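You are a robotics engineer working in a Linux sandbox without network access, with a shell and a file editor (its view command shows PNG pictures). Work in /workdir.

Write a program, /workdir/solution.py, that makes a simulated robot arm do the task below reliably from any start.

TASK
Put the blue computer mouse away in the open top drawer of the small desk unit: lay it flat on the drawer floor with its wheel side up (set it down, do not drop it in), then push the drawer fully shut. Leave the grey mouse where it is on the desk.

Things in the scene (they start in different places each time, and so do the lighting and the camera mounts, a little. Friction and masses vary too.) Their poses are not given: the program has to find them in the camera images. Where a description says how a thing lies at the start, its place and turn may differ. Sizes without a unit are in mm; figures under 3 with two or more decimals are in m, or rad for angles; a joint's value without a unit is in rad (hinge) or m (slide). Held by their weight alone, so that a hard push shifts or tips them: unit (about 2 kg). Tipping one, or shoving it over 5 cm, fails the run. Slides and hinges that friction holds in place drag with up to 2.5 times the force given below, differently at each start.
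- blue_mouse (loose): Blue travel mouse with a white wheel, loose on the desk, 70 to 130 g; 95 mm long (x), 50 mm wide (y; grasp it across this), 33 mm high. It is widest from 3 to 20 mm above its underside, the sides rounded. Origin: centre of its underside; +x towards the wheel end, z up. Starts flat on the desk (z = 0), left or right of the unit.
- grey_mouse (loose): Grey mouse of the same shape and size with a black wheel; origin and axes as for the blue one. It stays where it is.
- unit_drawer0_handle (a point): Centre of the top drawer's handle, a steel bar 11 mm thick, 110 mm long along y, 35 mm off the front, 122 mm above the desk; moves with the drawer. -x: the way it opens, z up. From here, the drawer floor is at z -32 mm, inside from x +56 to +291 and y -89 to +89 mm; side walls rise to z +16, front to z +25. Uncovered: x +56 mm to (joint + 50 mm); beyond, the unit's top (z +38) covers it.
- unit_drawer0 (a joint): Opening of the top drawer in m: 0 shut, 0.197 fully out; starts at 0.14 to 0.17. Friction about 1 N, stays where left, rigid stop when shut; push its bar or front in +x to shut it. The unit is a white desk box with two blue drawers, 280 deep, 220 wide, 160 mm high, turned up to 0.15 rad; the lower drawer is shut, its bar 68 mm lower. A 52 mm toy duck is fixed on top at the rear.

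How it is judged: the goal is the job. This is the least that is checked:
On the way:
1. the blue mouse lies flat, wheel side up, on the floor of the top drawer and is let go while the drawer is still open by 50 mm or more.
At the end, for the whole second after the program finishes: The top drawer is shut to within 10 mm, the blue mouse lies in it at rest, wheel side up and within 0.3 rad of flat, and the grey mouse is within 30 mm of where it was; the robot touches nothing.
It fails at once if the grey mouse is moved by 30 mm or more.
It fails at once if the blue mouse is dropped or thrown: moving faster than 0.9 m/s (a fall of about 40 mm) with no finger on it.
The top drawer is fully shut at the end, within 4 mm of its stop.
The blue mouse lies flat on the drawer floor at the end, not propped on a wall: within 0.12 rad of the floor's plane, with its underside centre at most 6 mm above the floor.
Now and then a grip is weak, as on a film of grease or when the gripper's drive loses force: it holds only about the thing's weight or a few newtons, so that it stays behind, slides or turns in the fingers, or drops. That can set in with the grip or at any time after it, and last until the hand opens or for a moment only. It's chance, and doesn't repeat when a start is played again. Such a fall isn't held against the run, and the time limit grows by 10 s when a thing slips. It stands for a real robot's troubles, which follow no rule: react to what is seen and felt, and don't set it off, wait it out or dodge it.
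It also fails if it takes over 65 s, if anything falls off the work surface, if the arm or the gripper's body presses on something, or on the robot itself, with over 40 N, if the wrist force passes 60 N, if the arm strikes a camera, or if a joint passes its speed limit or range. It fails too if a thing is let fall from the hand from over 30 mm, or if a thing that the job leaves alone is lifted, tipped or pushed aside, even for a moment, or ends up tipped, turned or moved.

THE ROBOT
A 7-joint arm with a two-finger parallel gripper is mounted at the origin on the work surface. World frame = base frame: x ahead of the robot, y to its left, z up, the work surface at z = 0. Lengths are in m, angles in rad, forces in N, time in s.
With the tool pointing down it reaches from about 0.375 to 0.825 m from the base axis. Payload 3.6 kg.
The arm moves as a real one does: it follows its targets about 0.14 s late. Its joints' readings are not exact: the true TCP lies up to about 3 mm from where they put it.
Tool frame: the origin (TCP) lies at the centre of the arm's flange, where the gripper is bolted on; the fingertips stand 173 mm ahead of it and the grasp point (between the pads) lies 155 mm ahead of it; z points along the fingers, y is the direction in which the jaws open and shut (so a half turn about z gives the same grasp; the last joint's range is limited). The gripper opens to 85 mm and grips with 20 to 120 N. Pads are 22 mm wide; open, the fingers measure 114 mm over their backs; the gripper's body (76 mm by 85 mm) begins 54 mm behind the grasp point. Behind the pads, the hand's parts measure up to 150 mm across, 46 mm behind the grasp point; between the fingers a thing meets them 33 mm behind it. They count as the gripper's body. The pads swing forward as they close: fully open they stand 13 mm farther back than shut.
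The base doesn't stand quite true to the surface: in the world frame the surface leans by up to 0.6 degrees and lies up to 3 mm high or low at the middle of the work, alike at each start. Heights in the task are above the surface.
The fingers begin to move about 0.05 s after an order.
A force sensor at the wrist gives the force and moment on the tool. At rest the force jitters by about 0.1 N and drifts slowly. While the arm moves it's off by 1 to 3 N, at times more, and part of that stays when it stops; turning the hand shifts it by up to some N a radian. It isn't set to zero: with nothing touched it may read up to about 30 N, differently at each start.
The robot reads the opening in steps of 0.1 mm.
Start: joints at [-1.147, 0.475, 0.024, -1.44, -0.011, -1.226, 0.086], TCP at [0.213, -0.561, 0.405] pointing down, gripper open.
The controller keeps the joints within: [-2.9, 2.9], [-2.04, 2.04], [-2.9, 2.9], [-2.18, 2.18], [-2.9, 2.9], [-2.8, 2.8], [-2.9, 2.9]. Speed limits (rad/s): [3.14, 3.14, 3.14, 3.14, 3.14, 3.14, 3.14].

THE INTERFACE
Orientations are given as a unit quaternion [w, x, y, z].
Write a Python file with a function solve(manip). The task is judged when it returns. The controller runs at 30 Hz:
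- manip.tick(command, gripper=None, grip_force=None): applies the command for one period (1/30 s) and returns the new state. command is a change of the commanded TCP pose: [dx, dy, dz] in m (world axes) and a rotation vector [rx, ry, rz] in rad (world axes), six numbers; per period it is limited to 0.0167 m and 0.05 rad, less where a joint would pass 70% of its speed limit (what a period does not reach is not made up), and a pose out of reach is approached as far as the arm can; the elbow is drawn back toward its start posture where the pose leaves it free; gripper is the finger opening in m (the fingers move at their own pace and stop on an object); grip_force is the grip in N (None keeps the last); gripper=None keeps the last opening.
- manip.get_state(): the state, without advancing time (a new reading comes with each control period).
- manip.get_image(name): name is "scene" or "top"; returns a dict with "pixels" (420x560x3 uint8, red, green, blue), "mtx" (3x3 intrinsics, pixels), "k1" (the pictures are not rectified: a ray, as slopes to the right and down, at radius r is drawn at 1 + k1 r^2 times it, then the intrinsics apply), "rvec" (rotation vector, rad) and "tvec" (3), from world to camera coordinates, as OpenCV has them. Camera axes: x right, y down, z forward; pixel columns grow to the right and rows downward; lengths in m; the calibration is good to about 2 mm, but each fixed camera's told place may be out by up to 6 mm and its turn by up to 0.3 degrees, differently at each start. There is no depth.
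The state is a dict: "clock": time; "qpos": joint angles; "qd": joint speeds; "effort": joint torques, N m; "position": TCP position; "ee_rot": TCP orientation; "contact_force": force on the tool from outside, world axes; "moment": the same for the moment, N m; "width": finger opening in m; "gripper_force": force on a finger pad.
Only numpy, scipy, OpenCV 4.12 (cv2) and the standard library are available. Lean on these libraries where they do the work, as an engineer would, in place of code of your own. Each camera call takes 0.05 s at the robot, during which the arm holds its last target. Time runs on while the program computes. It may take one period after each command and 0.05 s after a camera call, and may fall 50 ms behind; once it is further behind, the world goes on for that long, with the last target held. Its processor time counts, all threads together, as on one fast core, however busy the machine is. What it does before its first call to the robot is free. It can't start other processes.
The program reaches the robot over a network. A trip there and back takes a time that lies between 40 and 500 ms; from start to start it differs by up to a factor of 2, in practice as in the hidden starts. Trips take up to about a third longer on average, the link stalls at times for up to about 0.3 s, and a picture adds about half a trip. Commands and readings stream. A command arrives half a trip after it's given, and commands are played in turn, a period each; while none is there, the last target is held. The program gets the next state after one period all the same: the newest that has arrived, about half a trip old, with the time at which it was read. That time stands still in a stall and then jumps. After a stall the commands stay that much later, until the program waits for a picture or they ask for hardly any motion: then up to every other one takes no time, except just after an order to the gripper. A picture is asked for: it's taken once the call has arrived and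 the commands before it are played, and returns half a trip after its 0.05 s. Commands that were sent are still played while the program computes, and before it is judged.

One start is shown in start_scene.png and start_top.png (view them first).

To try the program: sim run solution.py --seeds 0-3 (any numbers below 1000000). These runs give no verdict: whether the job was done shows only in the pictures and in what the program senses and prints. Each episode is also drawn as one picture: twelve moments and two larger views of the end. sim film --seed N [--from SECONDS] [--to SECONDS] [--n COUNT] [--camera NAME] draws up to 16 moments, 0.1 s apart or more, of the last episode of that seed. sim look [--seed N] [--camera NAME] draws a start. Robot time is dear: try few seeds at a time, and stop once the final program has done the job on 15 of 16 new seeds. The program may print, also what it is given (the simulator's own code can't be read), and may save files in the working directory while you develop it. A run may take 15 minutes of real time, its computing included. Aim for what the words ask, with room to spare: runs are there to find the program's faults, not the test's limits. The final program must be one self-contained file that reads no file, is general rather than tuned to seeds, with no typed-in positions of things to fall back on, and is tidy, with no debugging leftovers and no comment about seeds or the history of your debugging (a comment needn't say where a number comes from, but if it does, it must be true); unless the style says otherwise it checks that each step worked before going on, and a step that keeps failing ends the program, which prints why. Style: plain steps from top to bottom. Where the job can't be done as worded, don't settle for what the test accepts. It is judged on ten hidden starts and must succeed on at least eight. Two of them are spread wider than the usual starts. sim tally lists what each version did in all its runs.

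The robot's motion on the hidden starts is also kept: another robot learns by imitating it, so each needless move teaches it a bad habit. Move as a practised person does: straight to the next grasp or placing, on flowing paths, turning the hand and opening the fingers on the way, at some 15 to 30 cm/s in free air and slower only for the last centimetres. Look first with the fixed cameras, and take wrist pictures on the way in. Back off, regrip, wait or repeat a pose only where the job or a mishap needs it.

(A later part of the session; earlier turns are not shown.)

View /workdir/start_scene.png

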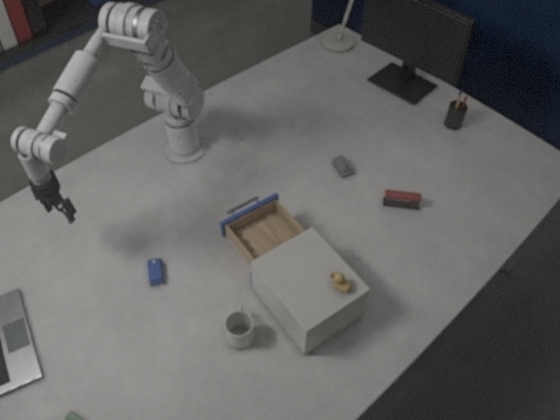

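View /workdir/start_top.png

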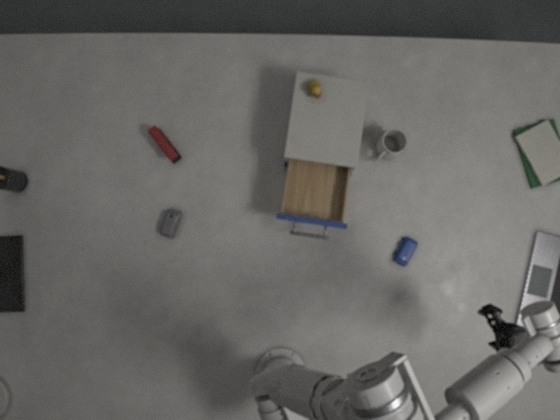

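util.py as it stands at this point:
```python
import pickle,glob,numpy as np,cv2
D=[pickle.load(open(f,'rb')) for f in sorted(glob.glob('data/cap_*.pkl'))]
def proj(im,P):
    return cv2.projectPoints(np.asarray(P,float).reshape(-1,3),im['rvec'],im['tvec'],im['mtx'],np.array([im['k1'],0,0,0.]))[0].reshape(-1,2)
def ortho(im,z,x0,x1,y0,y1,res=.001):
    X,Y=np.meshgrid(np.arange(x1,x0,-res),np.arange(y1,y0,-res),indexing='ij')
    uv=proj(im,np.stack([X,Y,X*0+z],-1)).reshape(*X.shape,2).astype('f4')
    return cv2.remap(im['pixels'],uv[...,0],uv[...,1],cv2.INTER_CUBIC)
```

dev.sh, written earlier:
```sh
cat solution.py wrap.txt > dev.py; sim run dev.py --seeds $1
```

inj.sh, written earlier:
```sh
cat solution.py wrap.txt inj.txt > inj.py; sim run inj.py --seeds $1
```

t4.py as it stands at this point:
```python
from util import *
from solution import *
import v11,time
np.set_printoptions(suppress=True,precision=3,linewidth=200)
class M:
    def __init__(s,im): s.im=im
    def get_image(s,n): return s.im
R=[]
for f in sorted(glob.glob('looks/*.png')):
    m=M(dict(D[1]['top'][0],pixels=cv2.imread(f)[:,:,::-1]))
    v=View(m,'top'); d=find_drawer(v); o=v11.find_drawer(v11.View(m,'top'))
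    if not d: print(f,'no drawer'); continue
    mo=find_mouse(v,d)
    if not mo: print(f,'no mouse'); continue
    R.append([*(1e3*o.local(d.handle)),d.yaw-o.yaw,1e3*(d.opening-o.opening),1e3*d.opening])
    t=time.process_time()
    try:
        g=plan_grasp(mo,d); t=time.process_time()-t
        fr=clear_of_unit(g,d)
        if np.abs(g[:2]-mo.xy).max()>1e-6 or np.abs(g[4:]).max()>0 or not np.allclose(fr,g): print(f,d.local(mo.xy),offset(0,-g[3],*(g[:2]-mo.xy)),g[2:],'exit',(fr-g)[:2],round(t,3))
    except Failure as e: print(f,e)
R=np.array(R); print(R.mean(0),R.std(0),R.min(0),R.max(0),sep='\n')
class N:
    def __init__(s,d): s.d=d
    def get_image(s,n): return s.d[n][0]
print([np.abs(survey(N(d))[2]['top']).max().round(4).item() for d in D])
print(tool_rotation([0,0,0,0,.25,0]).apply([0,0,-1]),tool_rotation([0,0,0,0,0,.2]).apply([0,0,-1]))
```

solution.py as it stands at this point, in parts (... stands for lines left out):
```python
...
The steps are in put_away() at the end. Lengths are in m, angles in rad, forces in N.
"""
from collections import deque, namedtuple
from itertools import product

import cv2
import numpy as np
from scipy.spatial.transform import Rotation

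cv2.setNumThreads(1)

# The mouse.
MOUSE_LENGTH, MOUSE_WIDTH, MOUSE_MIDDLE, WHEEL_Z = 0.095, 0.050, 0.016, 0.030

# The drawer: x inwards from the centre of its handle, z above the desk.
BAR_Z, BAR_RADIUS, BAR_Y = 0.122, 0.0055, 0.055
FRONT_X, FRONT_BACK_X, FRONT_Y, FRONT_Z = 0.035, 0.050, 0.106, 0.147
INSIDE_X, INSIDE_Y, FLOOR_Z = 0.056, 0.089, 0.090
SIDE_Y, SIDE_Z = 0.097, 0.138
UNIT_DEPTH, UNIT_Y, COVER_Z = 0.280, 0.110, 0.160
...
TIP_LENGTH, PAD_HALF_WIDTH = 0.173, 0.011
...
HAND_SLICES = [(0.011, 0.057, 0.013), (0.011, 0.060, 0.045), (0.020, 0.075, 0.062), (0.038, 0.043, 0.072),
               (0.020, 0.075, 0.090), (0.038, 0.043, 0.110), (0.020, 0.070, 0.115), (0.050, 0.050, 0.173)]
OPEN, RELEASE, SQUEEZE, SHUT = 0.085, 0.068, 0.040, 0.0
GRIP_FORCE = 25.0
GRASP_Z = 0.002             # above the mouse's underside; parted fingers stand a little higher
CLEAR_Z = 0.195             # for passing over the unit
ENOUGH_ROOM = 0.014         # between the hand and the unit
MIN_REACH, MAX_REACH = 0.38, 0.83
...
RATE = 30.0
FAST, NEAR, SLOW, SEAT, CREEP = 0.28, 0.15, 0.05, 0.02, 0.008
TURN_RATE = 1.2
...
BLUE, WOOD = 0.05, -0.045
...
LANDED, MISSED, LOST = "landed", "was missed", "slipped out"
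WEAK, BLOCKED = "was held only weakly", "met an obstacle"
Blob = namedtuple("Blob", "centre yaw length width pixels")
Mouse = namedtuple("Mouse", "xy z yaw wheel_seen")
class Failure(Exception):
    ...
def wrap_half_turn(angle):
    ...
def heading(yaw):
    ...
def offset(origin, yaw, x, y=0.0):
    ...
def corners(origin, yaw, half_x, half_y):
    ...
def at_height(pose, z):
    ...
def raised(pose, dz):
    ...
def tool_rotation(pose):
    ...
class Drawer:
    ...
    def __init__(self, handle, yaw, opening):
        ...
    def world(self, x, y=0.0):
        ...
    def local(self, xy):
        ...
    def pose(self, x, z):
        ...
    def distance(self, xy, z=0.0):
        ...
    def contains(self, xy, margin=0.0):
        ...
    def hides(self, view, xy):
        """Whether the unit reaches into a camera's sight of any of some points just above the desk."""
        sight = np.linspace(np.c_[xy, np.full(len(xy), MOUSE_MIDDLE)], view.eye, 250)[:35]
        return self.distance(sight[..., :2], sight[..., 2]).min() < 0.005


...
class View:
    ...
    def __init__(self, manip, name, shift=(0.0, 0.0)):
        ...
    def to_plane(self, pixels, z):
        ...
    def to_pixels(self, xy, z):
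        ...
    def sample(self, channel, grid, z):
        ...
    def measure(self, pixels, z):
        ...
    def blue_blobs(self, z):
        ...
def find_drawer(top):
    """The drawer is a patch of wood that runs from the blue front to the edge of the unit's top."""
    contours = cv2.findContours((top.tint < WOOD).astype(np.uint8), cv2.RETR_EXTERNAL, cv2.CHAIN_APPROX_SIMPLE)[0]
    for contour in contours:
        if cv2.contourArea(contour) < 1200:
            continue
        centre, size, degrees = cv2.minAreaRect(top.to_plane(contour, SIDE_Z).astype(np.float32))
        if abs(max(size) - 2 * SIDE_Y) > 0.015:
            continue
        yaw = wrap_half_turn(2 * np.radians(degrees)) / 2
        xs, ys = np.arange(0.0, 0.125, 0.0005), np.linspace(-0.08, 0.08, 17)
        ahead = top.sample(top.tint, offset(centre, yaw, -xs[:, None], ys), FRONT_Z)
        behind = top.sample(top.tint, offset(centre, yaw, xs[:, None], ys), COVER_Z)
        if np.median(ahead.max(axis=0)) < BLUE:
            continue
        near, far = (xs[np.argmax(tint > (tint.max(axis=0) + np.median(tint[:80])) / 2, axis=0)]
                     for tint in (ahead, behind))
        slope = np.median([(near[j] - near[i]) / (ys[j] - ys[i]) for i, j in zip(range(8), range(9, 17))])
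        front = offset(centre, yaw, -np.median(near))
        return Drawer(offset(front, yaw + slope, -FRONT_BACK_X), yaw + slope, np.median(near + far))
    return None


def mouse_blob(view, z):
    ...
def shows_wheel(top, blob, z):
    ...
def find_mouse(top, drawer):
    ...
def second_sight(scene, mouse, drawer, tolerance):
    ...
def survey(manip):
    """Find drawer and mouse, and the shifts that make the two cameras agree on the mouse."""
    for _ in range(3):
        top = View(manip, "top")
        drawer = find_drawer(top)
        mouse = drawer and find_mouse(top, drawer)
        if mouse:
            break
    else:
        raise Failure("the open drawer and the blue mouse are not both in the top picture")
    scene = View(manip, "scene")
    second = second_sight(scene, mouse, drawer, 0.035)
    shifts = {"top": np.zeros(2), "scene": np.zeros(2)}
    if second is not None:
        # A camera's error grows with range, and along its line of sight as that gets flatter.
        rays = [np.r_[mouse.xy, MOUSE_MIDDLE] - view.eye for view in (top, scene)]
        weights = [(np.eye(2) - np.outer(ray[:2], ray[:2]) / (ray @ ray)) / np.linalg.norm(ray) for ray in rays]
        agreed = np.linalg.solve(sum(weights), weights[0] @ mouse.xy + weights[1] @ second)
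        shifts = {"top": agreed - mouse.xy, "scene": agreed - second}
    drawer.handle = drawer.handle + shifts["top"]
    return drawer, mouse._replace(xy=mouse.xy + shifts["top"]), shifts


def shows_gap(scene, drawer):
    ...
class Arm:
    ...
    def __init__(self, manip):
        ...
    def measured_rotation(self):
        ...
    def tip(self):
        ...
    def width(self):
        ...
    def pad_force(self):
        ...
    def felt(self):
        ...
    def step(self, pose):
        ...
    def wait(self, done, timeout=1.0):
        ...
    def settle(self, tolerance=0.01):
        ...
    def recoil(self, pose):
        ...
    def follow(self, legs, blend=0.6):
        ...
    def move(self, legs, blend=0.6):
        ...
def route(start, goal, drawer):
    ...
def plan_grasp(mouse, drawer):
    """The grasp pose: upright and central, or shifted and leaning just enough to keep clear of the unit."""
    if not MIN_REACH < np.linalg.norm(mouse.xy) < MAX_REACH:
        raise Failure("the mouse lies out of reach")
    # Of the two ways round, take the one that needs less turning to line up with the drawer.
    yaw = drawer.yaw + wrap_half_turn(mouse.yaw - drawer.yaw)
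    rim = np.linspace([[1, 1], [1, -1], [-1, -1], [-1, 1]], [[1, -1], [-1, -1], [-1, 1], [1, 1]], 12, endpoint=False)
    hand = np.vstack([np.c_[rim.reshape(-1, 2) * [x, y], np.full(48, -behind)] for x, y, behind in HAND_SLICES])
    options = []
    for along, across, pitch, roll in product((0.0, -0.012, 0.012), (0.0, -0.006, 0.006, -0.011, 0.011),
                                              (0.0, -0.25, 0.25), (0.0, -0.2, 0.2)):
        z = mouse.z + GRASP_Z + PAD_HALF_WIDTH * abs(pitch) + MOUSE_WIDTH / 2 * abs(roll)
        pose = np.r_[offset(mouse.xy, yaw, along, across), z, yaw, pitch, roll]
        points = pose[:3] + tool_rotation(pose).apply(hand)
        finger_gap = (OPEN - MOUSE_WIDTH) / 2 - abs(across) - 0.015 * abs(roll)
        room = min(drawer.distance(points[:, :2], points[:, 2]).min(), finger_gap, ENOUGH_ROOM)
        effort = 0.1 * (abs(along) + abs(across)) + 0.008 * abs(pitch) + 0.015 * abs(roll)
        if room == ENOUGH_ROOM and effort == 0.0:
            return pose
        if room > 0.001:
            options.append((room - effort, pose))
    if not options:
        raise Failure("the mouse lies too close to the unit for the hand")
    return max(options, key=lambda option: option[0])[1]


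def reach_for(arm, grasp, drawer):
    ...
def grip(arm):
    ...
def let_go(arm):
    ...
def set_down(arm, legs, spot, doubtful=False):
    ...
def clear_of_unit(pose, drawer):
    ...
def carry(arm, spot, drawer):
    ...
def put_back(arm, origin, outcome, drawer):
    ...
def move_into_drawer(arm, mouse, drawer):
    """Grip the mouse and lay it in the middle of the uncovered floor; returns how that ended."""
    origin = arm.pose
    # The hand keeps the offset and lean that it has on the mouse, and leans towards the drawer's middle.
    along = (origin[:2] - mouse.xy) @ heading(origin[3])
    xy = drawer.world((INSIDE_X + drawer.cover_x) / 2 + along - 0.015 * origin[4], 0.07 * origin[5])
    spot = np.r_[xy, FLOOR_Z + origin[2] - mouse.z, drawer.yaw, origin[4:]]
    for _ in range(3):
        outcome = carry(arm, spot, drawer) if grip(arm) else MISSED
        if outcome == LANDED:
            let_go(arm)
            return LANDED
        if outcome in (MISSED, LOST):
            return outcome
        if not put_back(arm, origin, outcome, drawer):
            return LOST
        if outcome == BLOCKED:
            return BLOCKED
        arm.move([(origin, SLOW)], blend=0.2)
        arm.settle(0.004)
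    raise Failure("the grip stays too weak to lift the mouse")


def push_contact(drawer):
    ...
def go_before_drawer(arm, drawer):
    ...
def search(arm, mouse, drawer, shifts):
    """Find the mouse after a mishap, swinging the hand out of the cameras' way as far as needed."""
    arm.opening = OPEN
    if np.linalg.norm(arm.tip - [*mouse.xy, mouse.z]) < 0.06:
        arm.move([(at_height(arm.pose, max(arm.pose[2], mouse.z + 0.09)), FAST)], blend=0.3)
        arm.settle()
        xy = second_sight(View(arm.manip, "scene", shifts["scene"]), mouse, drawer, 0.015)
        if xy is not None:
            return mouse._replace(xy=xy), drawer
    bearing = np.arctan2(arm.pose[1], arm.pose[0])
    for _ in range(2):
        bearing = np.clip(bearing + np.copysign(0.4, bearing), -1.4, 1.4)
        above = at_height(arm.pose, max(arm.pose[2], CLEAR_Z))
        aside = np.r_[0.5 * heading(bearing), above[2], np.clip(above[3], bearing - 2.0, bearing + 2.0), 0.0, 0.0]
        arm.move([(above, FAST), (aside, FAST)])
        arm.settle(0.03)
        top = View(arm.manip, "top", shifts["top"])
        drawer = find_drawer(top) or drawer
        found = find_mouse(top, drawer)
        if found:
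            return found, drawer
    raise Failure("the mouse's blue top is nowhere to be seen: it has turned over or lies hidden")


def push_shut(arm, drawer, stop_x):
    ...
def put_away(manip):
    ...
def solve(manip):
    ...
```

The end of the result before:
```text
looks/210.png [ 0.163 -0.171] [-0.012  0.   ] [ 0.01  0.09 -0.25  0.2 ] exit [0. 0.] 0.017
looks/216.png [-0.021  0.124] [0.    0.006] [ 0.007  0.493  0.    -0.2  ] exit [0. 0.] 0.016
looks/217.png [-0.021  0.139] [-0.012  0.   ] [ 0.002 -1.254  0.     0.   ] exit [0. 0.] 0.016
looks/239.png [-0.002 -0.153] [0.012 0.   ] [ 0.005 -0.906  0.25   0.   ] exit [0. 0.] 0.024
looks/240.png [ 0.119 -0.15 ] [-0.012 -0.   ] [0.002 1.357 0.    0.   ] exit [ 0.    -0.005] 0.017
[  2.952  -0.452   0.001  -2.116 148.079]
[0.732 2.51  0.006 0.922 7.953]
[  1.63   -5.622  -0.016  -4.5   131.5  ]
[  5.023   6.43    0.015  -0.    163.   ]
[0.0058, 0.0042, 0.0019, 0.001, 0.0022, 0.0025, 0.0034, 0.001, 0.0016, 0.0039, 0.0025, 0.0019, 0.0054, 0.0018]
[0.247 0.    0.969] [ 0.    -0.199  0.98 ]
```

```bash
cd /workdir; for s in 210 216-217 239-240 201; do sh dev.sh $s | grep -v drawn; done
```

```text
seed 210: ran (14.99 s)
  peaks (forces smoothed over 0.04 s; joint_speed as a share of its limit): {'wrist_N': 19.08, 'joint_speed': 0.17}
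  printed:
    The mouse is in the drawer and the drawer is shut.
    log 10468
1 run
seed 216: ran (15.52 s)
  peaks (forces smoothed over 0.04 s; joint_speed as a share of its limit): {'wrist_N': 7.06, 'joint_speed': 0.24}
  printed:
    The mouse is in the drawer and the drawer is shut.
    log 24695
seed 217: ran (15.62 s)
  peaks (forces smoothed over 0.04 s; joint_speed as a share of its limit): {'wrist_N': 5.29, 'joint_speed': 0.6}
  printed:
    The mouse is in the drawer and the drawer is shut.
    log 34559
2 run
seed 239: ran (17.27 s)
  peaks (forces smoothed over 0.04 s; joint_speed as a share of its limit): {'wrist_N': 13.38, 'joint_speed': 0.38}
  printed:
    The mouse was held only weakly; putting it back for a new grip.
    The mouse is in the drawer and the drawer is shut.
    log 27477
seed 240: ran (15.99 s)
  peaks (forces smoothed over 0.04 s; joint_speed as a share of its limit): {'wrist_N': 16.66, 'joint_speed': 0.43}
  printed:
    The mouse is in the drawer and the drawer is shut.
    log 7293
2 run
seed 201: ran (13.61 s)
  peaks (forces smoothed over 0.04 s; joint_speed as a share of its limit): {'wrist_N': 10.25, 'joint_speed': 0.41}
  printed:
    The mouse is in the drawer and the drawer is shut.
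    log 12897
1 run
```

```bash
cd /workdir; cat > t5.py <<'E'
from util import *
from solution import *
import sys
np.set_printoptions(suppress=True,precision=3,linewidth=200)
class M:
    def __init__(s,d): s.d=d
    def get_image(s,n): return s.d[n]
T=[]
for t in sys.argv[1:]:
    L,I=pickle.load(open('data/run_%s.pkl'%t,'rb'))
    dr,mo,sh=survey(M({'top':I[0][2],'scene':I[1][2]})); g=plan_grasp(mo,dr)
    f=find_mouse(View(M({'top':I[2][2]}),'top',sh['top']),dr)
    F=np.array([l[2]['contact_force'] for l in L]); G=np.array([l[1] for l in L]); w=np.array([l[2]['width'] for l in L]); pf=np.array([l[2]['gripper_force'] for l in L])
    felt=np.array([F[i]-np.median(F[max(0,i-19):i+1],0) for i in range(len(F))]); k=np.argmax(G<.05); r=np.flatnonzero(np.abs(G-.04)<1e-6)[-1]
    x=np.array([dr.local(l[2]['position'][:2])[0] for l in L[I[2][0]:]])+.0165
    print(t,'open %.3f'%dr.opening,sh['top'],dr.local(mo.xy),offset(0,-g[3],*(g[:2]-mo.xy)),g[4:],'| approachF',np.abs(felt[k-35:k]).max(0).round(1),'gripF',np.abs(felt[k:k+50]).max(0).round(1),'w',w[r-70].round(4),w[r].round(4),'| placed',dr.local(f.xy)-[.053+dr.opening/2,0],f.wheel_seen,'pushmax %.4f'%(x.max()-dr.opening))
    u=int(View(M({'top':I[2][2]}),'top').to_pixels(dr.world(.1),.1)[0])
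    T.append(np.vstack([cv2.resize(I[j][2]['pixels'][110:260,u-80:u+80],None,fx=2,fy=2,interpolation=cv2.INTER_CUBIC) for j in (0,2,-2)]))
cv2.imwrite('z.png',cv2.convertScaleAbs(np.hstack(T)[:,:,::-1],alpha=1.4))
E
python3 t5.py 10468 24695 34559 27477 7293 12897; sim film --seed 210 --from 2.2 --to 9 --n 16; sim tally | tail -2
```

View /workdir/z.png

```text
10468 open 0.136 [0.002 0.005] [ 0.161 -0.173] [-0.012  0.   ] [-0.25  0.2 ] | approachF [1.1 1.1 1.5] gripF [ 4.   0.9 16.4] w 0.0493 0.0493 | placed [0.007 0.01 ] True pushmax 0.0071
24695 open 0.156 [0. 0.] [-0.028  0.128] [0. 0.] [ 0.  -0.2] | approachF [1.3 1.5 1.8] gripF [2.2 1.1 4.8] w 0.0502 0.0504 | placed [-0.    -0.009] True pushmax 0.0091
34559 open 0.145 [0. 0.] [-0.022  0.141] [-0.012  0.   ] [0. 0.] | approachF [1.2 1.1 1.2] gripF [5.2 3.4 5.7] w 0.0497 0.0491 | placed [0.004 0.009] True pushmax 0.0100
27477 open 0.163 [ 0.002 -0.002] [-0.006 -0.151] [ 0.012 -0.   ] [0.25 0.2 ] | approachF [1.1 1.2 1.5] gripF [ 1.   1.1 11.7] w 0.0493 0.0493 | placed [-0.005  0.009] True pushmax 0.0039
7293 open 0.149 [0.004 0.   ] [ 0.121 -0.156] [0. 0.] [0. 0.] | approachF [1.3 1.2 1.3] gripF [1.4 1.3 2.4] w 0.0494 0.0494 | placed [-0.005  0.001] True pushmax 0.0097
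12897 open 0.155 [ 0.002 -0.002] [ 0.165 -0.286] [0. 0.] [0. 0.] | approachF [2.1 2.2 1.4] gripF [1.  1.7 3.3] w 0.0493 0.0494 | placed [-0.004  0.002] True pushmax 0.0053
picture: /workdir/pics/part_1_210.png
version 12, dev.py: 6 runs, on seeds 201,210,216-217,239-240; peak wrist force 19 N, highest fall 0 mm, largest shift of a thing to be left alone 0 mm
The program as it stands hasn't run.
```

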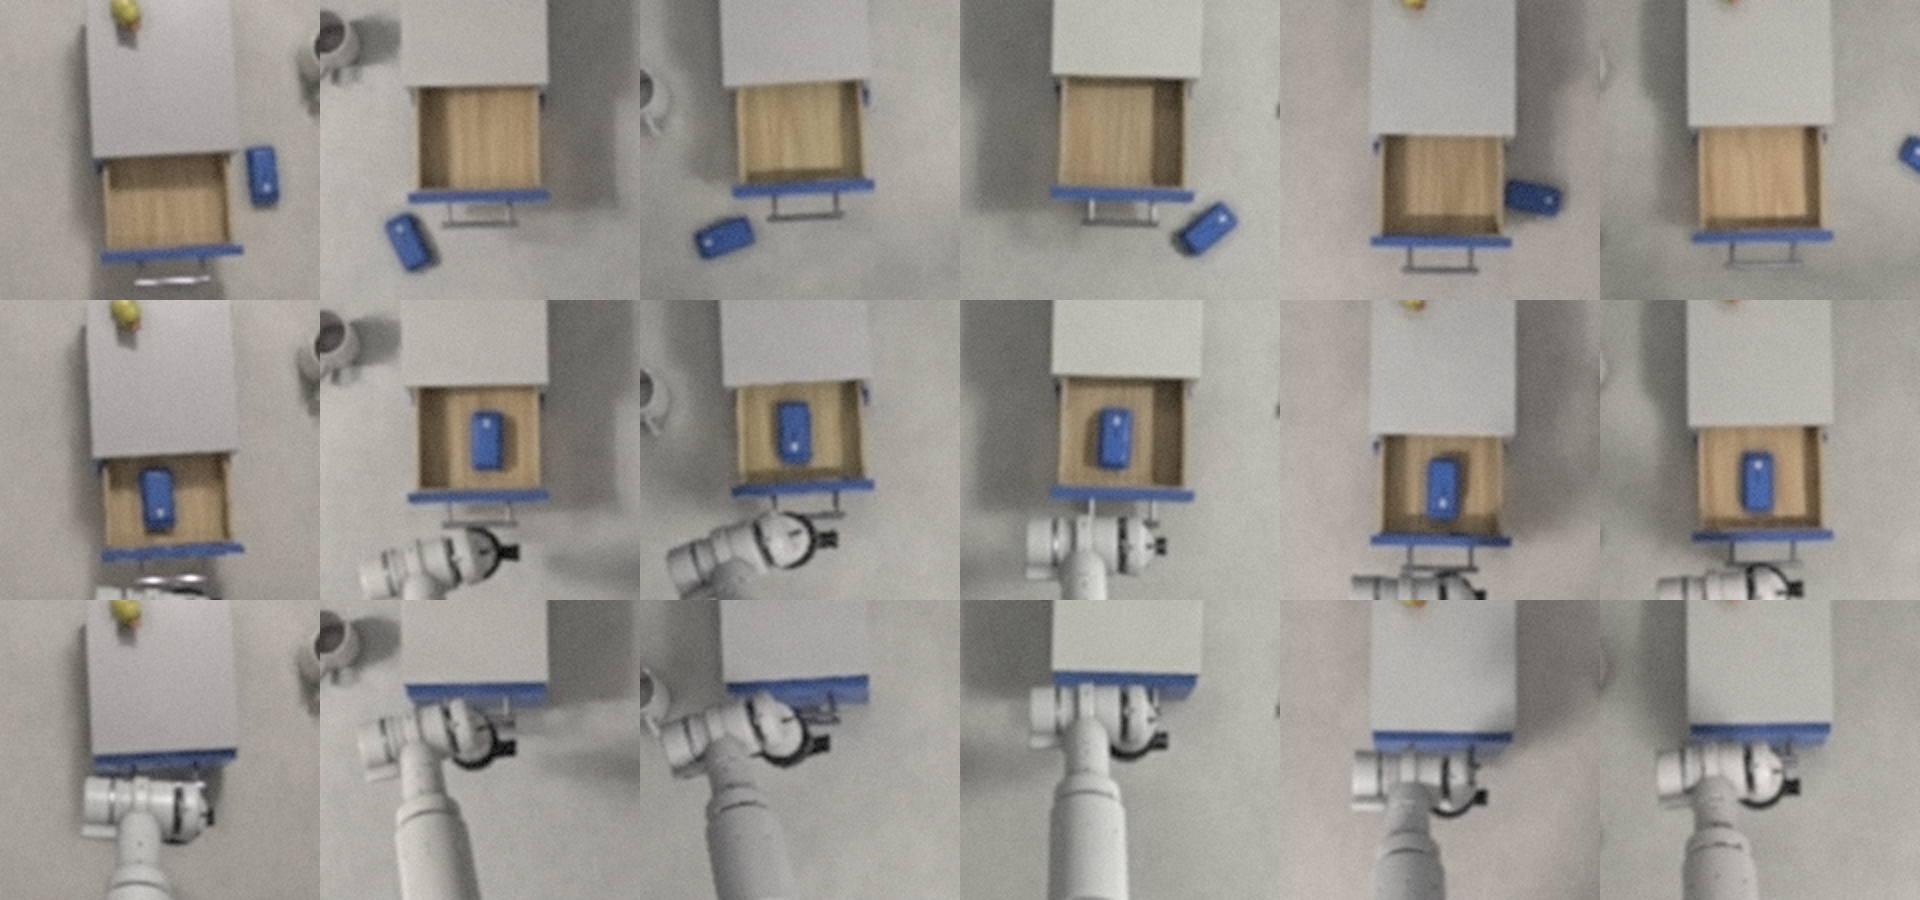

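```bash
cd /workdir; python3 - <<'E'
s=open('solution.py').read()
def rep(a,b):
    global s
    assert s.count(a)==1,(a,s.count(a)); s=s.replace(a,b)
def between(a,b,new):
    global s
    i=s.index(a); j=s.index(b,i); s=s[:i]+new+s[j:]
between("    # The hand keeps the offset","    for _ in range(3):\n        outcome",'''    # The hand keeps its offset along the mouse and its pitch. The pads square the mouse up, so any roll is undone.
    along, pitch, roll = (origin[:2] - mouse.xy) @ heading(origin[3]), origin[4], origin[5]
    spot = np.r_[drawer.world((INSIDE_X + drawer.cover_x) / 2 + along),
                 FLOOR_Z + origin[2] - mouse.z - MOUSE_WIDTH / 2 * abs(roll), drawer.yaw, pitch, 0.0]
''')
rep('''        sight = np.linspace(np.c_[xy, np.full(len(xy), MOUSE_MIDDLE)], view.eye, 250)[:35]
''','''        low = np.c_[xy, np.full(len(xy), MOUSE_MIDDLE)]
        sight = np.linspace(low, low + (view.eye - low) * COVER_Z / view.eye[2], 30)
''')
rep("        near, far = (xs[","        # Each edge lies where the tint has come half way from the wood's to that of what lies beyond.\n        near, far = (xs[")
rep("slope = np.median([(near[j] - near[i]) / (ys[j] - ys[i]) for i, j in zip(range(8), range(9, 17))])","slope = theilslopes(near, ys).slope")
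rep("import Rotation\n","import Rotation\nfrom scipy.stats import theilslopes\n")
rep('''    rim = np.linspace([[1, 1], [1, -1], [-1, -1], [-1, 1]], [[1, -1], [-1, -1], [-1, 1], [1, 1]], 12, endpoint=False)
    hand = np.vstack([np.c_[rim.reshape(-1, 2) * [x, y], np.full(48, -behind)] for x, y, behind in HAND_SLICES])
''','''    square = corners(0.0, 0.0, 1.0, 1.0)
    rim = np.linspace(square, np.roll(square, 1, axis=0), 12, endpoint=False).reshape(-1, 2)
    hand = np.vstack([np.c_[rim * [x, y], np.full(len(rim), -behind)] for x, y, behind in HAND_SLICES])
''')
open('solution.py','w').write(s)
s=open('inj.txt').read()
s=s.replace("25186:['openweak','air','front']","25186:['air']").replace("'air':z>.09","'air':z>.165")
open('inj.txt','w').write(s)
E
python3 t4.py; sh inj.sh 3; sh inj.sh 7; awk 'length>120' solution.py; python3 -m pyflakes solution.py 2>&1 | head -3; for c in $(grep -oE '\b[A-Z][A-Z_]{2,}\b' solution.py | sort | uniq -c | awk '$1==1{print $2}'); do echo once $c; done; sed -n 1,260p solution.py
```

```text
looks/210.png [ 0.163 -0.171] [-0.012  0.   ] [ 0.01  0.09 -0.25  0.2 ] exit [0. 0.] 0.025
looks/216.png [-0.021  0.124] [0.    0.006] [ 0.007  0.493  0.    -0.2  ] exit [0. 0.] 0.024
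looks/217.png [-0.021  0.139] [-0.012  0.   ] [ 0.002 -1.254  0.     0.   ] exit [0. 0.] 0.029
looks/239.png [-0.001 -0.153] [0.012 0.   ] [ 0.005 -0.906  0.25   0.   ] exit [0. 0.] 0.024
looks/240.png [ 0.119 -0.15 ] [-0.012 -0.   ] [0.002 1.357 0.    0.   ] exit [ 0.    -0.005] 0.024
[  2.952  -0.433   0.     -2.116 148.079]
[0.731 2.514 0.005 0.922 7.953]
[  1.63   -5.36   -0.012  -4.5   131.5  ]
[  5.024   6.412   0.012  -0.    163.   ]
[0.0058, 0.0042, 0.0019, 0.001, 0.0022, 0.0025, 0.0034, 0.001, 0.0016, 0.0039, 0.0025, 0.0019, 0.0054, 0.0018]
[0.247 0.    0.969] [ 0.    -0.199  0.98 ]
seed 3: ran (21.77 s)
  peaks (forces smoothed over 0.04 s; joint_speed as a share of its limit): {'wrist_N': 16.32, 'joint_speed': 0.35}
  printed:
    ['air']
    injected air 7.1
    The mouse slipped out; looking where it lies now.
    stop 0.0026
    The mouse is in the drawer and the drawer is shut.
    log 25186
seed 3 drawn, picture: /workdir/pics/film_66_3.png
1 run
seed 7: ran (26.63 s)
  peaks (forces smoothed over 0.04 s; joint_speed as a share of its limit): {'wrist_N': 9.05, 'joint_speed': 0.48}
  printed:
    ['rim-']
    The mouse met an obstacle; putting it back for a new grip.
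    injected rim- 10.9
    The mouse met an obstacle; looking where it lies now.
    stop 0.0064
    The mouse is in the drawer and the drawer is shut.
    log 20015
seed 7 drawn, picture: /workdir/pics/film_67_7.png
1 run
once INTER_LINEAR
once MORPH_TOPHAT
"""Put the blue mouse into the open top drawer, then push the drawer shut.

The steps are in put_away() at the end. Lengths are in m, angles in rad, forces in N.
"""
from collections import deque, namedtuple
from itertools import product

import cv2
import numpy as np
from scipy.spatial.transform import Rotation
from scipy.stats import theilslopes

cv2.setNumThreads(1)

# The mouse.
MOUSE_LENGTH, MOUSE_WIDTH, MOUSE_MIDDLE, WHEEL_Z = 0.095, 0.050, 0.016, 0.030

# The drawer: x inwards from the centre of its handle, z above the desk.
BAR_Z, BAR_RADIUS, BAR_Y = 0.122, 0.0055, 0.055
FRONT_X, FRONT_BACK_X, FRONT_Y, FRONT_Z = 0.035, 0.050, 0.106, 0.147
INSIDE_X, INSIDE_Y, FLOOR_Z = 0.056, 0.089, 0.090
SIDE_Y, SIDE_Z = 0.097, 0.138
UNIT_DEPTH, UNIT_Y, COVER_Z = 0.280, 0.110, 0.160

# The hand. A pose is (x, y, z, yaw, pitch, roll) at the tips of the shut fingers; zero angles point down.
TIP_LENGTH, PAD_HALF_WIDTH = 0.173, 0.011
# The open hand as slices (half size in x, half size in y, distance behind the tips).
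HAND_SLICES = [(0.011, 0.057, 0.013), (0.011, 0.060, 0.045), (0.020, 0.075, 0.062), (0.038, 0.043, 0.072),
               (0.020, 0.075, 0.090), (0.038, 0.043, 0.110), (0.020, 0.070, 0.115), (0.050, 0.050, 0.173)]
OPEN, RELEASE, SQUEEZE, SHUT = 0.085, 0.068, 0.040, 0.0
GRIP_FORCE = 25.0
GRASP_Z = 0.002             # above the mouse's underside; parted fingers stand a little higher
CLEAR_Z = 0.195             # for passing over the unit
ENOUGH_ROOM = 0.014         # between the hand and the unit
MIN_REACH, MAX_REACH = 0.38, 0.83

# Speeds, per second.
RATE = 30.0
FAST, NEAR, SLOW, SEAT, CREEP = 0.28, 0.15, 0.05, 0.02, 0.008
TURN_RATE = 1.2

# Limits on View.tint.
BLUE, WOOD = 0.05, -0.045

# How a try with the mouse can end.
LANDED, MISSED, LOST = "landed", "was missed", "slipped out"
WEAK, BLOCKED = "was held only weakly", "met an obstacle"

Blob = namedtuple("Blob", "centre yaw length width pixels")
Mouse = namedtuple("Mouse", "xy z yaw wheel_seen")


class Failure(Exception):
    """A step could not be done."""


def wrap_half_turn(angle):
    return (angle + np.pi / 2) % np.pi - np.pi / 2


def heading(yaw):
    return np.array([np.cos(yaw), np.sin(yaw)])


def offset(origin, yaw, x, y=0.0):
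    """World points from coordinates in a level frame at origin, turned by yaw."""
    return origin + np.stack(np.broadcast_arrays(x, y), axis=-1) @ [heading(yaw), heading(yaw + np.pi / 2)]


def corners(origin, yaw, half_x, half_y):
    return offset(origin, yaw, half_x * np.array([1, 1, -1, -1]), half_y * np.array([1, -1, -1, 1]))


def at_height(pose, z):
    return np.r_[pose[:2], z, pose[3:]]


def raised(pose, dz):
    return at_height(pose, pose[2] + dz)


def tool_rotation(pose):
    return Rotation.from_euler("xyz", [np.pi + pose[5], pose[4], pose[3]])


class Drawer:
    """The top drawer: its handle's place, the way it shuts, and how far it is open."""

    def __init__(self, handle, yaw, opening):
        self.handle, self.yaw, self.opening = handle, yaw, opening
        self.cover_x = opening + FRONT_BACK_X
        # Handle, front, tray, lower drawer's front and unit, each as (from x, to x, half width, top).
        self.boxes = np.array([(-BAR_RADIUS, FRONT_X, BAR_Y, BAR_Z + BAR_RADIUS),
                               (FRONT_X, FRONT_BACK_X, FRONT_Y, FRONT_Z),
                               (FRONT_BACK_X, self.cover_x, SIDE_Y, SIDE_Z),
                               (opening + FRONT_X, self.cover_x, FRONT_Y, FLOOR_Z),
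                               (self.cover_x, self.cover_x + UNIT_DEPTH, UNIT_Y, COVER_Z)])

    def world(self, x, y=0.0):
        return offset(self.handle, self.yaw, x, y)

    def local(self, xy):
        return offset(0.0, -self.yaw, *np.moveaxis(xy - self.handle, -1, 0))

    def pose(self, x, z):
        return np.r_[self.world(x), z, self.yaw, 0.0, 0.0]

    def distance(self, xy, z=0.0):
        """How far points are from unit, drawer and handle, counting the space under them as taken."""
        x, y = np.moveaxis(self.local(xy)[..., None], -2, 0)
        front, back, half_width, top = self.boxes.T
        gaps = np.broadcast_arrays(np.maximum(front - x, x - back), np.abs(y) - half_width,
                                   np.asarray(z)[..., None] - top)
        return np.linalg.norm(np.maximum(gaps, 0.0), axis=0).min(axis=-1)

    def contains(self, xy, margin=0.0):
        """Whether points all lie between the front and the side walls."""
        x, y = self.local(xy).T
        return np.all(x > INSIDE_X - margin) and np.all(np.abs(y) < INSIDE_Y + margin)

    def hides(self, view, xy):
        """Whether the unit reaches into a camera's sight of any of some points just above the desk."""
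        low = np.c_[xy, np.full(len(xy), MOUSE_MIDDLE)]
        sight = np.linspace(low, low + (view.eye - low) * COVER_Z / view.eye[2], 30)
        return self.distance(sight[..., :2], sight[..., 2]).min() < 0.005


# ---------------------------------------------------------------- seeing


class View:
    """One picture: its colours, and the way between its pixels and the world."""

    def __init__(self, manip, name, shift=(0.0, 0.0)):
        image = manip.get_image(name)
        self.mtx, self.rvec = np.array(image["mtx"], float), np.array(image["rvec"], float)
        self.dist = np.array([image["k1"], 0.0, 0.0, 0.0])
        self.rot = cv2.Rodrigues(self.rvec)[0]
        self.eye = -self.rot.T @ np.ravel(image["tvec"]) + [*shift, 0.0]
        rgb = cv2.GaussianBlur(image["pixels"].astype(np.float32), (0, 0), 0.6)
        self.red, green, blue = (channel / np.median(channel[::8, ::8]) for channel in cv2.split(rgb))
        # Above zero for blue, below for wood, near zero for greys in light or shade.
        self.tint = (blue - self.red) / (self.red + green + blue + 0.3)

    def to_plane(self, pixels, z):
        """Where the rays of some pixels meet the level plane at height z."""
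        pixels = np.asarray(pixels, float).reshape(-1, 1, 2)
        slopes = cv2.undistortPoints(pixels, self.mtx, self.dist).reshape(-1, 2)
        rays = np.c_[slopes, np.ones(len(slopes))] @ self.rot
        return self.eye[:2] + rays[:, :2] * (z - self.eye[2]) / rays[:, 2:]

    def to_pixels(self, xy, z):
        points = np.c_[xy.reshape(-1, 2), np.full(xy.size // 2, z)] - self.eye
        pixels = cv2.projectPoints(points, self.rvec, np.zeros(3), self.mtx, self.dist)[0]
        return pixels.reshape(xy.shape).astype(np.float32)

    def sample(self, channel, grid, z):
        """A channel's values on a grid of points (rows, columns, 2) at height z."""
        return cv2.remap(channel, self.to_pixels(grid, z), None, cv2.INTER_LINEAR)

    def measure(self, pixels, z):
        """The rectangle that has the moments of some pixels, laid at height z."""
        points = self.to_plane(pixels, z)
        spread, axes = np.linalg.eigh(np.cov(points.T))
        width, length = np.sqrt(12 * np.abs(spread))
        yaw = wrap_half_turn(np.arctan2(axes[1, 1], axes[0, 1]))
        return Blob(points.mean(axis=0), yaw, length, width, pixels)

    def blue_blobs(self, z):
        """The blue patches ahead of the robot and near it, with glare and wheel filled in."""
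        mask = (self.tint > BLUE).astype(np.uint8)
        blobs = []
        for contour in cv2.findContours(mask, cv2.RETR_EXTERNAL, cv2.CHAIN_APPROX_SIMPLE)[0]:
            hull = cv2.convexHull(contour)
            if 60 < cv2.contourArea(hull) < 2000:
                left, top, columns, rows = cv2.boundingRect(hull)
                patch = cv2.fillConvexPoly(np.zeros((rows, columns), np.uint8), hull - [left, top], 1)
                blob = self.measure(cv2.findNonZero(patch).reshape(-1, 2) + [left, top], z)
                if blob.centre[0] > 0.1 and np.linalg.norm(blob.centre) < 0.95:
                    blobs.append(blob)
        return blobs


def find_drawer(top):
    """The drawer is a patch of wood that runs from the blue front to the edge of the unit's top."""
    contours = cv2.findContours((top.tint < WOOD).astype(np.uint8), cv2.RETR_EXTERNAL, cv2.CHAIN_APPROX_SIMPLE)[0]
    for contour in contours:
        if cv2.contourArea(contour) < 1200:
            continue
        centre, size, degrees = cv2.minAreaRect(top.to_plane(contour, SIDE_Z).astype(np.float32))
        if abs(max(size) - 2 * SIDE_Y) > 0.015:
            continue
        yaw = wrap_half_turn(2 * np.radians(degrees)) / 2
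        xs, ys = np.arange(0.0, 0.125, 0.0005), np.linspace(-0.08, 0.08, 17)
        ahead = top.sample(top.tint, offset(centre, yaw, -xs[:, None], ys), FRONT_Z)
        behind = top.sample(top.tint, offset(centre, yaw, xs[:, None], ys), COVER_Z)
        if np.median(ahead.max(axis=0)) < BLUE:
            continue
        # Each edge lies where the tint has come half way from the wood's to that of what lies beyond.
        near, far = (xs[np.argmax(tint > (tint.max(axis=0) + np.median(tint[:80])) / 2, axis=0)]
                     for tint in (ahead, behind))
        slope = theilslopes(near, ys).slope
        front = offset(centre, yaw, -np.median(near))
        return Drawer(offset(front, yaw + slope, -FRONT_BACK_X), yaw + slope, np.median(near + far))
    return None


def mouse_blob(view, z):
    """The blue patch that is most like the mouse lying at height z, if there is one."""
    blobs = [b for b in view.blue_blobs(z + MOUSE_MIDDLE) if 0.06 < b.length < 0.13 and 0.03 < b.width < 0.08]
    return min(blobs, key=lambda b: abs(b.length - MOUSE_LENGTH) + abs(b.width - MOUSE_WIDTH), default=None)


def shows_wheel(top, blob, z):
    """The wheel is a pale spot on the mouse's centre line, half way to one end."""
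    along, across = np.arange(-0.040, 0.041, 0.002), np.arange(-0.012, 0.013, 0.002)
    red = top.sample(top.red, offset(blob.centre, blob.yaw, along[:, None], across), z + WHEEL_Z)
    spots = cv2.morphologyEx(red, cv2.MORPH_TOPHAT, np.ones((9, 9), np.uint8))
    return spots[np.abs(np.abs(along) - 0.024) < 0.009, 2:-2].max() > 0.12


def find_mouse(top, drawer):
    """Find the mouse wherever it lies: on the desk, in the drawer or on the unit."""
    # Blank out the drawer's blue front, which the mouse may be touching.
    front = corners(drawer.world(FRONT_X + 0.003), drawer.yaw, 0.015, FRONT_Y + 0.003)
    cv2.fillConvexPoly(top.tint, np.round(top.to_pixels(front, FRONT_Z)).astype(np.int32), 0.0)
    blob = mouse_blob(top, FLOOR_Z / 2)
    if blob is None:
        return None
    x, y = drawer.local(top.measure(blob.pixels, FRONT_Z).centre)
    if abs(y) > SIDE_Y or x < FRONT_X:
        z = 0.0
    else:
        z = FLOOR_Z if x < drawer.cover_x else COVER_Z
    blob = top.measure(blob.pixels, z + MOUSE_MIDDLE)
    centre = blob.centre
    if z == 0.0 and drawer.hides(top, corners(centre, blob.yaw, MOUSE_LENGTH / 2, MOUSE_WIDTH / 2)):
        # What is missing from its length and width is on the unit's side.
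        for yaw, missing in (blob.yaw, MOUSE_LENGTH - blob.length), (blob.yaw + np.pi / 2, MOUSE_WIDTH - blob.width):
            shifted = offset(centre, yaw, np.array([-0.5, 0.5]) * max(missing, 0.0))
            centre = shifted[drawer.distance(shifted).argmin()]
    elif z != FLOOR_Z and blob.length < 0.87 * MOUSE_LENGTH:
        return None         # partly behind the arm, so its middle is not known well enough for a grasp
    return Mouse(centre, z, blob.yaw, shows_wheel(top, blob, z))


def second_sight(scene, mouse, drawer, tolerance):
    """Where the scene camera puts the mouse, if it sees it whole and about where it is expected."""
    if drawer.hides(scene, corners(mouse.xy, mouse.yaw, MOUSE_LENGTH / 2, MOUSE_WIDTH / 2)):
        return None
    blob = mouse_blob(scene, mouse.z)
    if blob and np.linalg.norm(blob.centre - mouse.xy) < tolerance and abs(wrap_half_turn(blob.yaw - mouse.yaw)) < 0.3:
        return blob.centre
    return None


def survey(manip):
    """Find drawer and mouse, and the shifts that make the two cameras agree on the mouse."""
    for _ in range(3):
        top = View(manip, "top")
```

```bash
cd /workdir; python3 - <<'E'
s=open('solution.py').read()
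a='''        drawer = find_drawer(top) or drawer
        found = find_mouse(top, drawer)
        if found:
            return found, drawer
'''
assert a in s
s=s.replace(a,'''        # A knock may have moved the drawer, but its edges can be measured only while it is empty.
        remeasured, found = find_drawer(top), find_mouse(top, drawer)
        if found:
            return found, remeasured if remeasured and found.z != FLOOR_Z else drawer
''').replace("2 * SIDE_Y) > 0.015","2 * SIDE_Y) > 0.025")
open('solution.py','w').write(s)
E
python3 - <<'E'
from util import *
import solution as S
class M:
    def __init__(s,im): s.im=im
    def get_image(s,n): return s.im
ims=[cv2.imread(f)[:,:,::-1] for f in sorted(glob.glob('looks/*.png'))]+[d['top'][0]['pixels'] for d in D]
def run(f):
    o=[]
    for px in ims:
        v=S.View(M(dict(D[1]['top'][0],pixels=f(px))),'top'); d=S.find_drawer(v); m=d and S.find_mouse(v,d)
        o.append([*d.handle,d.opening,*m.xy] if m else [np.nan]*5)
    return np.array(o)
ref=run(lambda p:p); rng=np.random.default_rng(0)
def rep(n,o): print(n,'miss',np.isnan(o[:,0]).sum(),'max mm',(np.nanmax(np.abs(o-ref),0)*1e3).round(1))
for w in(-.025,-.035,-.055,-.065,-.075):
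    S.WOOD=w; rep(w,run(lambda p:p))
S.WOOD=-.045
rep('dark',run(lambda p:np.clip(p*.45+rng.normal(0,2.5,p.shape),0,255).astype('u1')))
rep('bright',run(lambda p:np.clip(p*1.7,0,255).astype('u1')))
rep('cast',run(lambda p:np.clip(p*[1.2,1,.75],0,255).astype('u1')))
rep('washed',run(lambda p:np.clip(p*.7+35,0,255).astype('u1')))
i=np.argsort(np.hypot(*ref[:82,:2].T))[:3]; print([sorted(glob.glob('looks/*.png'))[k] for k in i],ref[i,:2])
E
```

```text
-0.025 miss 3 max mm [ 0.8 12.7  0.5  0.   0. ]
-0.035 miss 0 max mm [0.9 2.4 0.5 0.  0. ]
-0.055 miss 0 max mm [0.8 3.5 0.5 0.  0. ]
-0.065 miss 1 max mm [0.9 4.9 0.5 0.  0. ]
-0.075 miss 12 max mm [1.1 5.4 0.5 0.  0. ]
dark miss 0 max mm [1.2 6.8 2.5 1.9 1.8]
bright miss 0 max mm [0.6 1.7 0.5 0.6 0.8]
cast miss 0 max mm [0.7 3.1 0.5 0.7 0.7]
washed miss 11 max mm [1.3 4.5 2.5 1.  2. ]
['looks/249.png', 'looks/278.png', 'looks/274.png'] [[ 0.41074705  0.06873405]
 [ 0.39360694 -0.14217055]
 [ 0.41933636 -0.02135633]]
```

```bash
cd /workdir; python3 - <<'E'
s=open('solution.py').read()
a=s[s.index("    contours = cv2.findContours((top.tint < WOOD)"):s.index("        if cv2.contourArea(contour) < 1200")]
s=s.replace(a,'''    masks = ((top.tint < limit).astype(np.uint8) for limit in WOOD_LIMITS)
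    contours = (c for mask in masks for c in cv2.findContours(mask, cv2.RETR_EXTERNAL, cv2.CHAIN_APPROX_SIMPLE)[0])
    for contour in contours:
''').replace('''# Limits on View.tint.
BLUE, WOOD = 0.05, -0.045''','''# Limits on View.tint; those for wood are tried in turn.
BLUE, WOOD_LIMITS = 0.05, (-0.045, -0.03, -0.06)''')
open('solution.py','w').write(s)
E
python3 t4.py | tail -7 | head -4; awk 'length>120' solution.py; (sim run solution.py --seeds 210; sim run solution.py --seeds 278; sim run solution.py --seeds 300-315) | grep -v -e drawn -e printed: | sed 's/(forces.*limit)//'; sim tally | tail -1
```

```text
looks/240.png [ 0.119 -0.15 ] [-0.012 -0.   ] [0.002 1.357 0.    0.   ] exit [ 0.    -0.005] 0.018
[  2.952  -0.433   0.     -2.116 148.079]
[0.731 2.514 0.005 0.922 7.953]
[  1.63   -5.36   -0.012  -4.5   131.5  ]
seed 210: ran (13.91 s)
  peaks : {'wrist_N': 23.15, 'joint_speed': 0.31}
    The mouse is in the drawer and the drawer is shut.
1 run
seed 278: ran (15.49 s)
  peaks : {'wrist_N': 18.75, 'joint_speed': 0.23}
    The mouse is in the drawer and the drawer is shut.
1 run
seed 300: ran (16.23 s)
  peaks : {'wrist_N': 4.41, 'joint_speed': 0.24}
    The mouse is in the drawer and the drawer is shut.
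seed 301: ran (15.82 s)
  peaks : {'wrist_N': 7.24, 'joint_speed': 0.22}
    The mouse is in the drawer and the drawer is shut.
seed 302: ran (13.56 s, 0.06 s of it while the program computed)
  peaks : {'wrist_N': 17.2, 'joint_speed': 0.23}
    The mouse is in the drawer and the drawer is shut.
seed 303: ran (15.83 s)
  peaks : {'wrist_N': 11.53, 'joint_speed': 0.24}
    The mouse is in the drawer and the drawer is shut.
seed 304: ran (14.54 s)
  peaks : {'wrist_N': 18.12, 'joint_speed': 0.46}
    The mouse is in the drawer and the drawer is shut.
seed 305: ran (16.16 s)
  peaks : {'wrist_N': 17.66, 'joint_speed': 0.52}
    The mouse is in the drawer and the drawer is shut.
seed 306: ran (16.03 s)
  peaks : {'wrist_N': 15.84, 'joint_speed': 0.33}
    The mouse is in the drawer and the drawer is shut.
seed 307: ran (16.05 s)
  peaks : {'wrist_N': 18.07, 'joint_speed': 0.22}
    The mouse is in the drawer and the drawer is shut.
seed 308: ran (13.52 s)
  peaks : {'wrist_N': 12.35, 'joint_speed': 0.22}
    The mouse is in the drawer and the drawer is shut.
seed 309: ran (14.65 s)
  peaks : {'wrist_N': 10.81, 'joint_speed': 0.48}
    The mouse is in the drawer and the drawer is shut.
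seed 310: ran (17.46 s, 0.18 s of it while the program computed)
  peaks : {'wrist_N': 9.92, 'joint_speed': 0.23}
    The mouse is in the drawer and the drawer is shut.
seed 311: ran (15.37 s)
  peaks : {'wrist_N': 6.9, 'joint_speed': 0.48}
    The mouse is in the drawer and the drawer is shut.
seed 312: ran (15.36 s)
  peaks : {'wrist_N': 14.96, 'joint_speed': 0.49}
    The mouse is in the drawer and the drawer is shut.
seed 313: ran (16.49 s)
  peaks : {'wrist_N': 15.48, 'joint_speed': 0.26}
    The mouse is in the drawer and the drawer is shut.
seed 314: ran (19.35 s, 0.09 s of it while the program computed)
  peaks : {'wrist_N': 13.09, 'joint_speed': 0.24}
    The mouse was held only weakly; putting it back for a new grip.
    The mouse is in the drawer and the drawer is shut.
seed 315: ran (14.39 s, 0.47 s of it while the program computed)
  peaks : {'wrist_N': 11.68, 'joint_speed': 0.22}
    The mouse is in the drawer and the drawer is shut.
16 run
version 14, solution.py as it stands: 18 runs, on seeds 210,278,300-315; peak wrist force 23 N, highest fall 1 mm, largest shift of a thing to be left alone 0 mm
```

```bash
cd /workdir; python3 -c "
import cv2,glob,numpy as np,os
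T=[]
for s in [210,278]+list(range(300,316)):
    im=cv2.imread(max(glob.glob('pics/film_*_%d.png'%s),key=os.path.getmtime))
    cells=[im[r*225+65:r*225+185,c*300+100:c*300+220] for r,c in((1,3),(2,0))]
    T.append(np.hstack([np.vstack(cells),im[830:1070,820:1060]]))
cv2.imwrite('f0.png',cv2.convertScaleAbs(cv2.resize(np.vstack([np.hstack(T[i:i+5]+[T[0]*0]*(5-len(T[i:i+5]))) for i in (0,5,10,15)]),None,fx=1.15,fy=1.15),alpha=1.4))
"; grep -n -i -e seed -e debug solution.py; sim tally | sed -n 3,9p
```

View /workdir/f0.png

```text
version 4, dev.py: 2 runs, on seeds 0-1; peak wrist force 11 N, highest fall 0 mm, largest shift of a thing to be left alone 0 mm
version 5, dev.py: 8 runs, on seeds 2-9; peak wrist force 18 N, highest fall 0 mm, largest shift of a thing to be left alone 0 mm
version 6, drop.py: 2 runs, on seeds 2-3; peak wrist force 30 N, highest fall 138 mm, largest shift of a thing to be left alone 0 mm
version 7, inj.py: 8 runs, on seeds 2-9; peak wrist force 61 N, highest fall 156 mm, largest shift of a thing to be left alone 0 mm
version 8, inj.py: 1 runs, on seeds 6; peak wrist force 16 N, highest fall 0 mm, largest shift of a thing to be left alone 0 mm
version 9, inj.py: 6 runs, on seeds 2-3,5-7,9; peak wrist force 23 N, highest fall 95 mm, largest shift of a thing to be left alone 0 mm
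version 10, inj.py: 1 runs, on seeds 2; peak wrist force 8 N, highest fall 0 mm, largest shift of a thing to be left alone 0 mm
```

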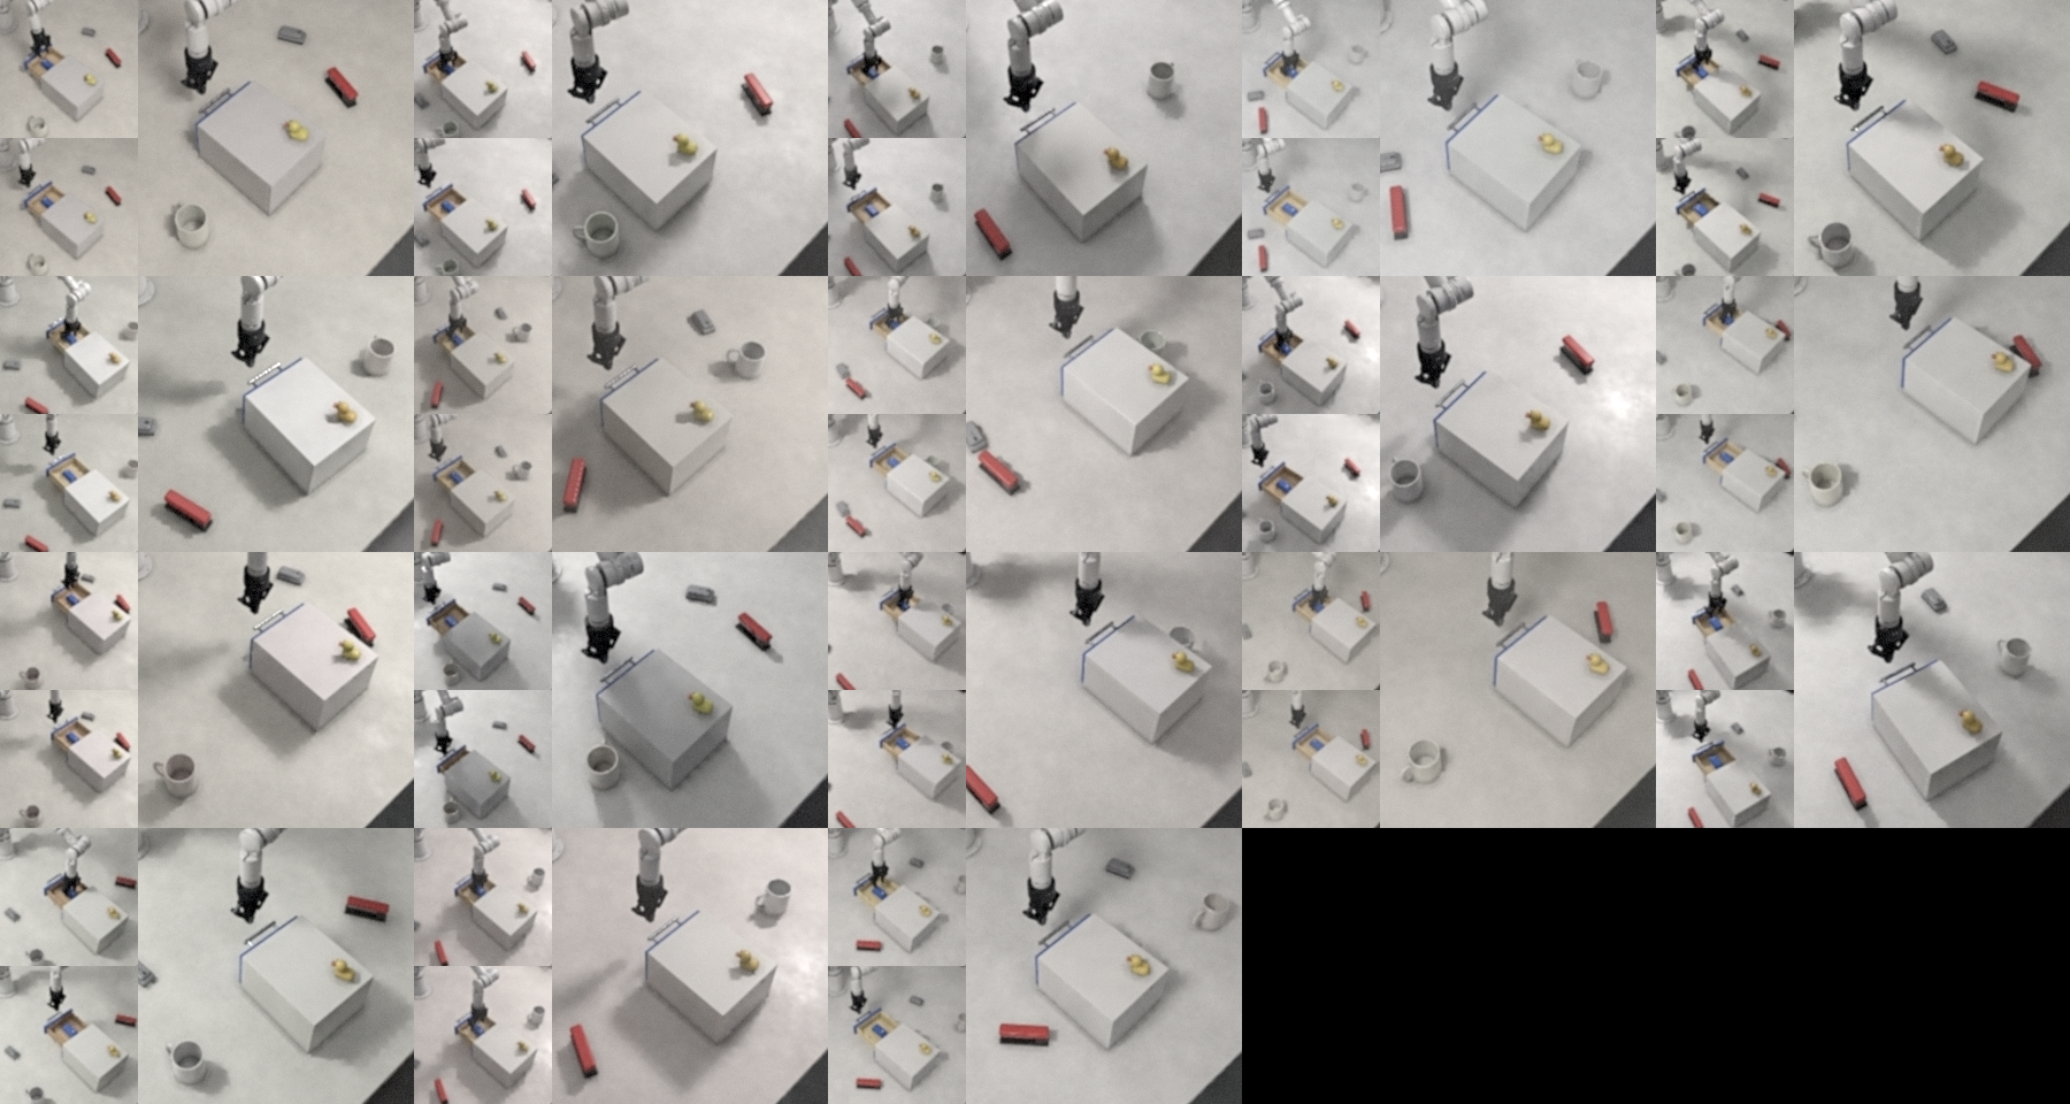

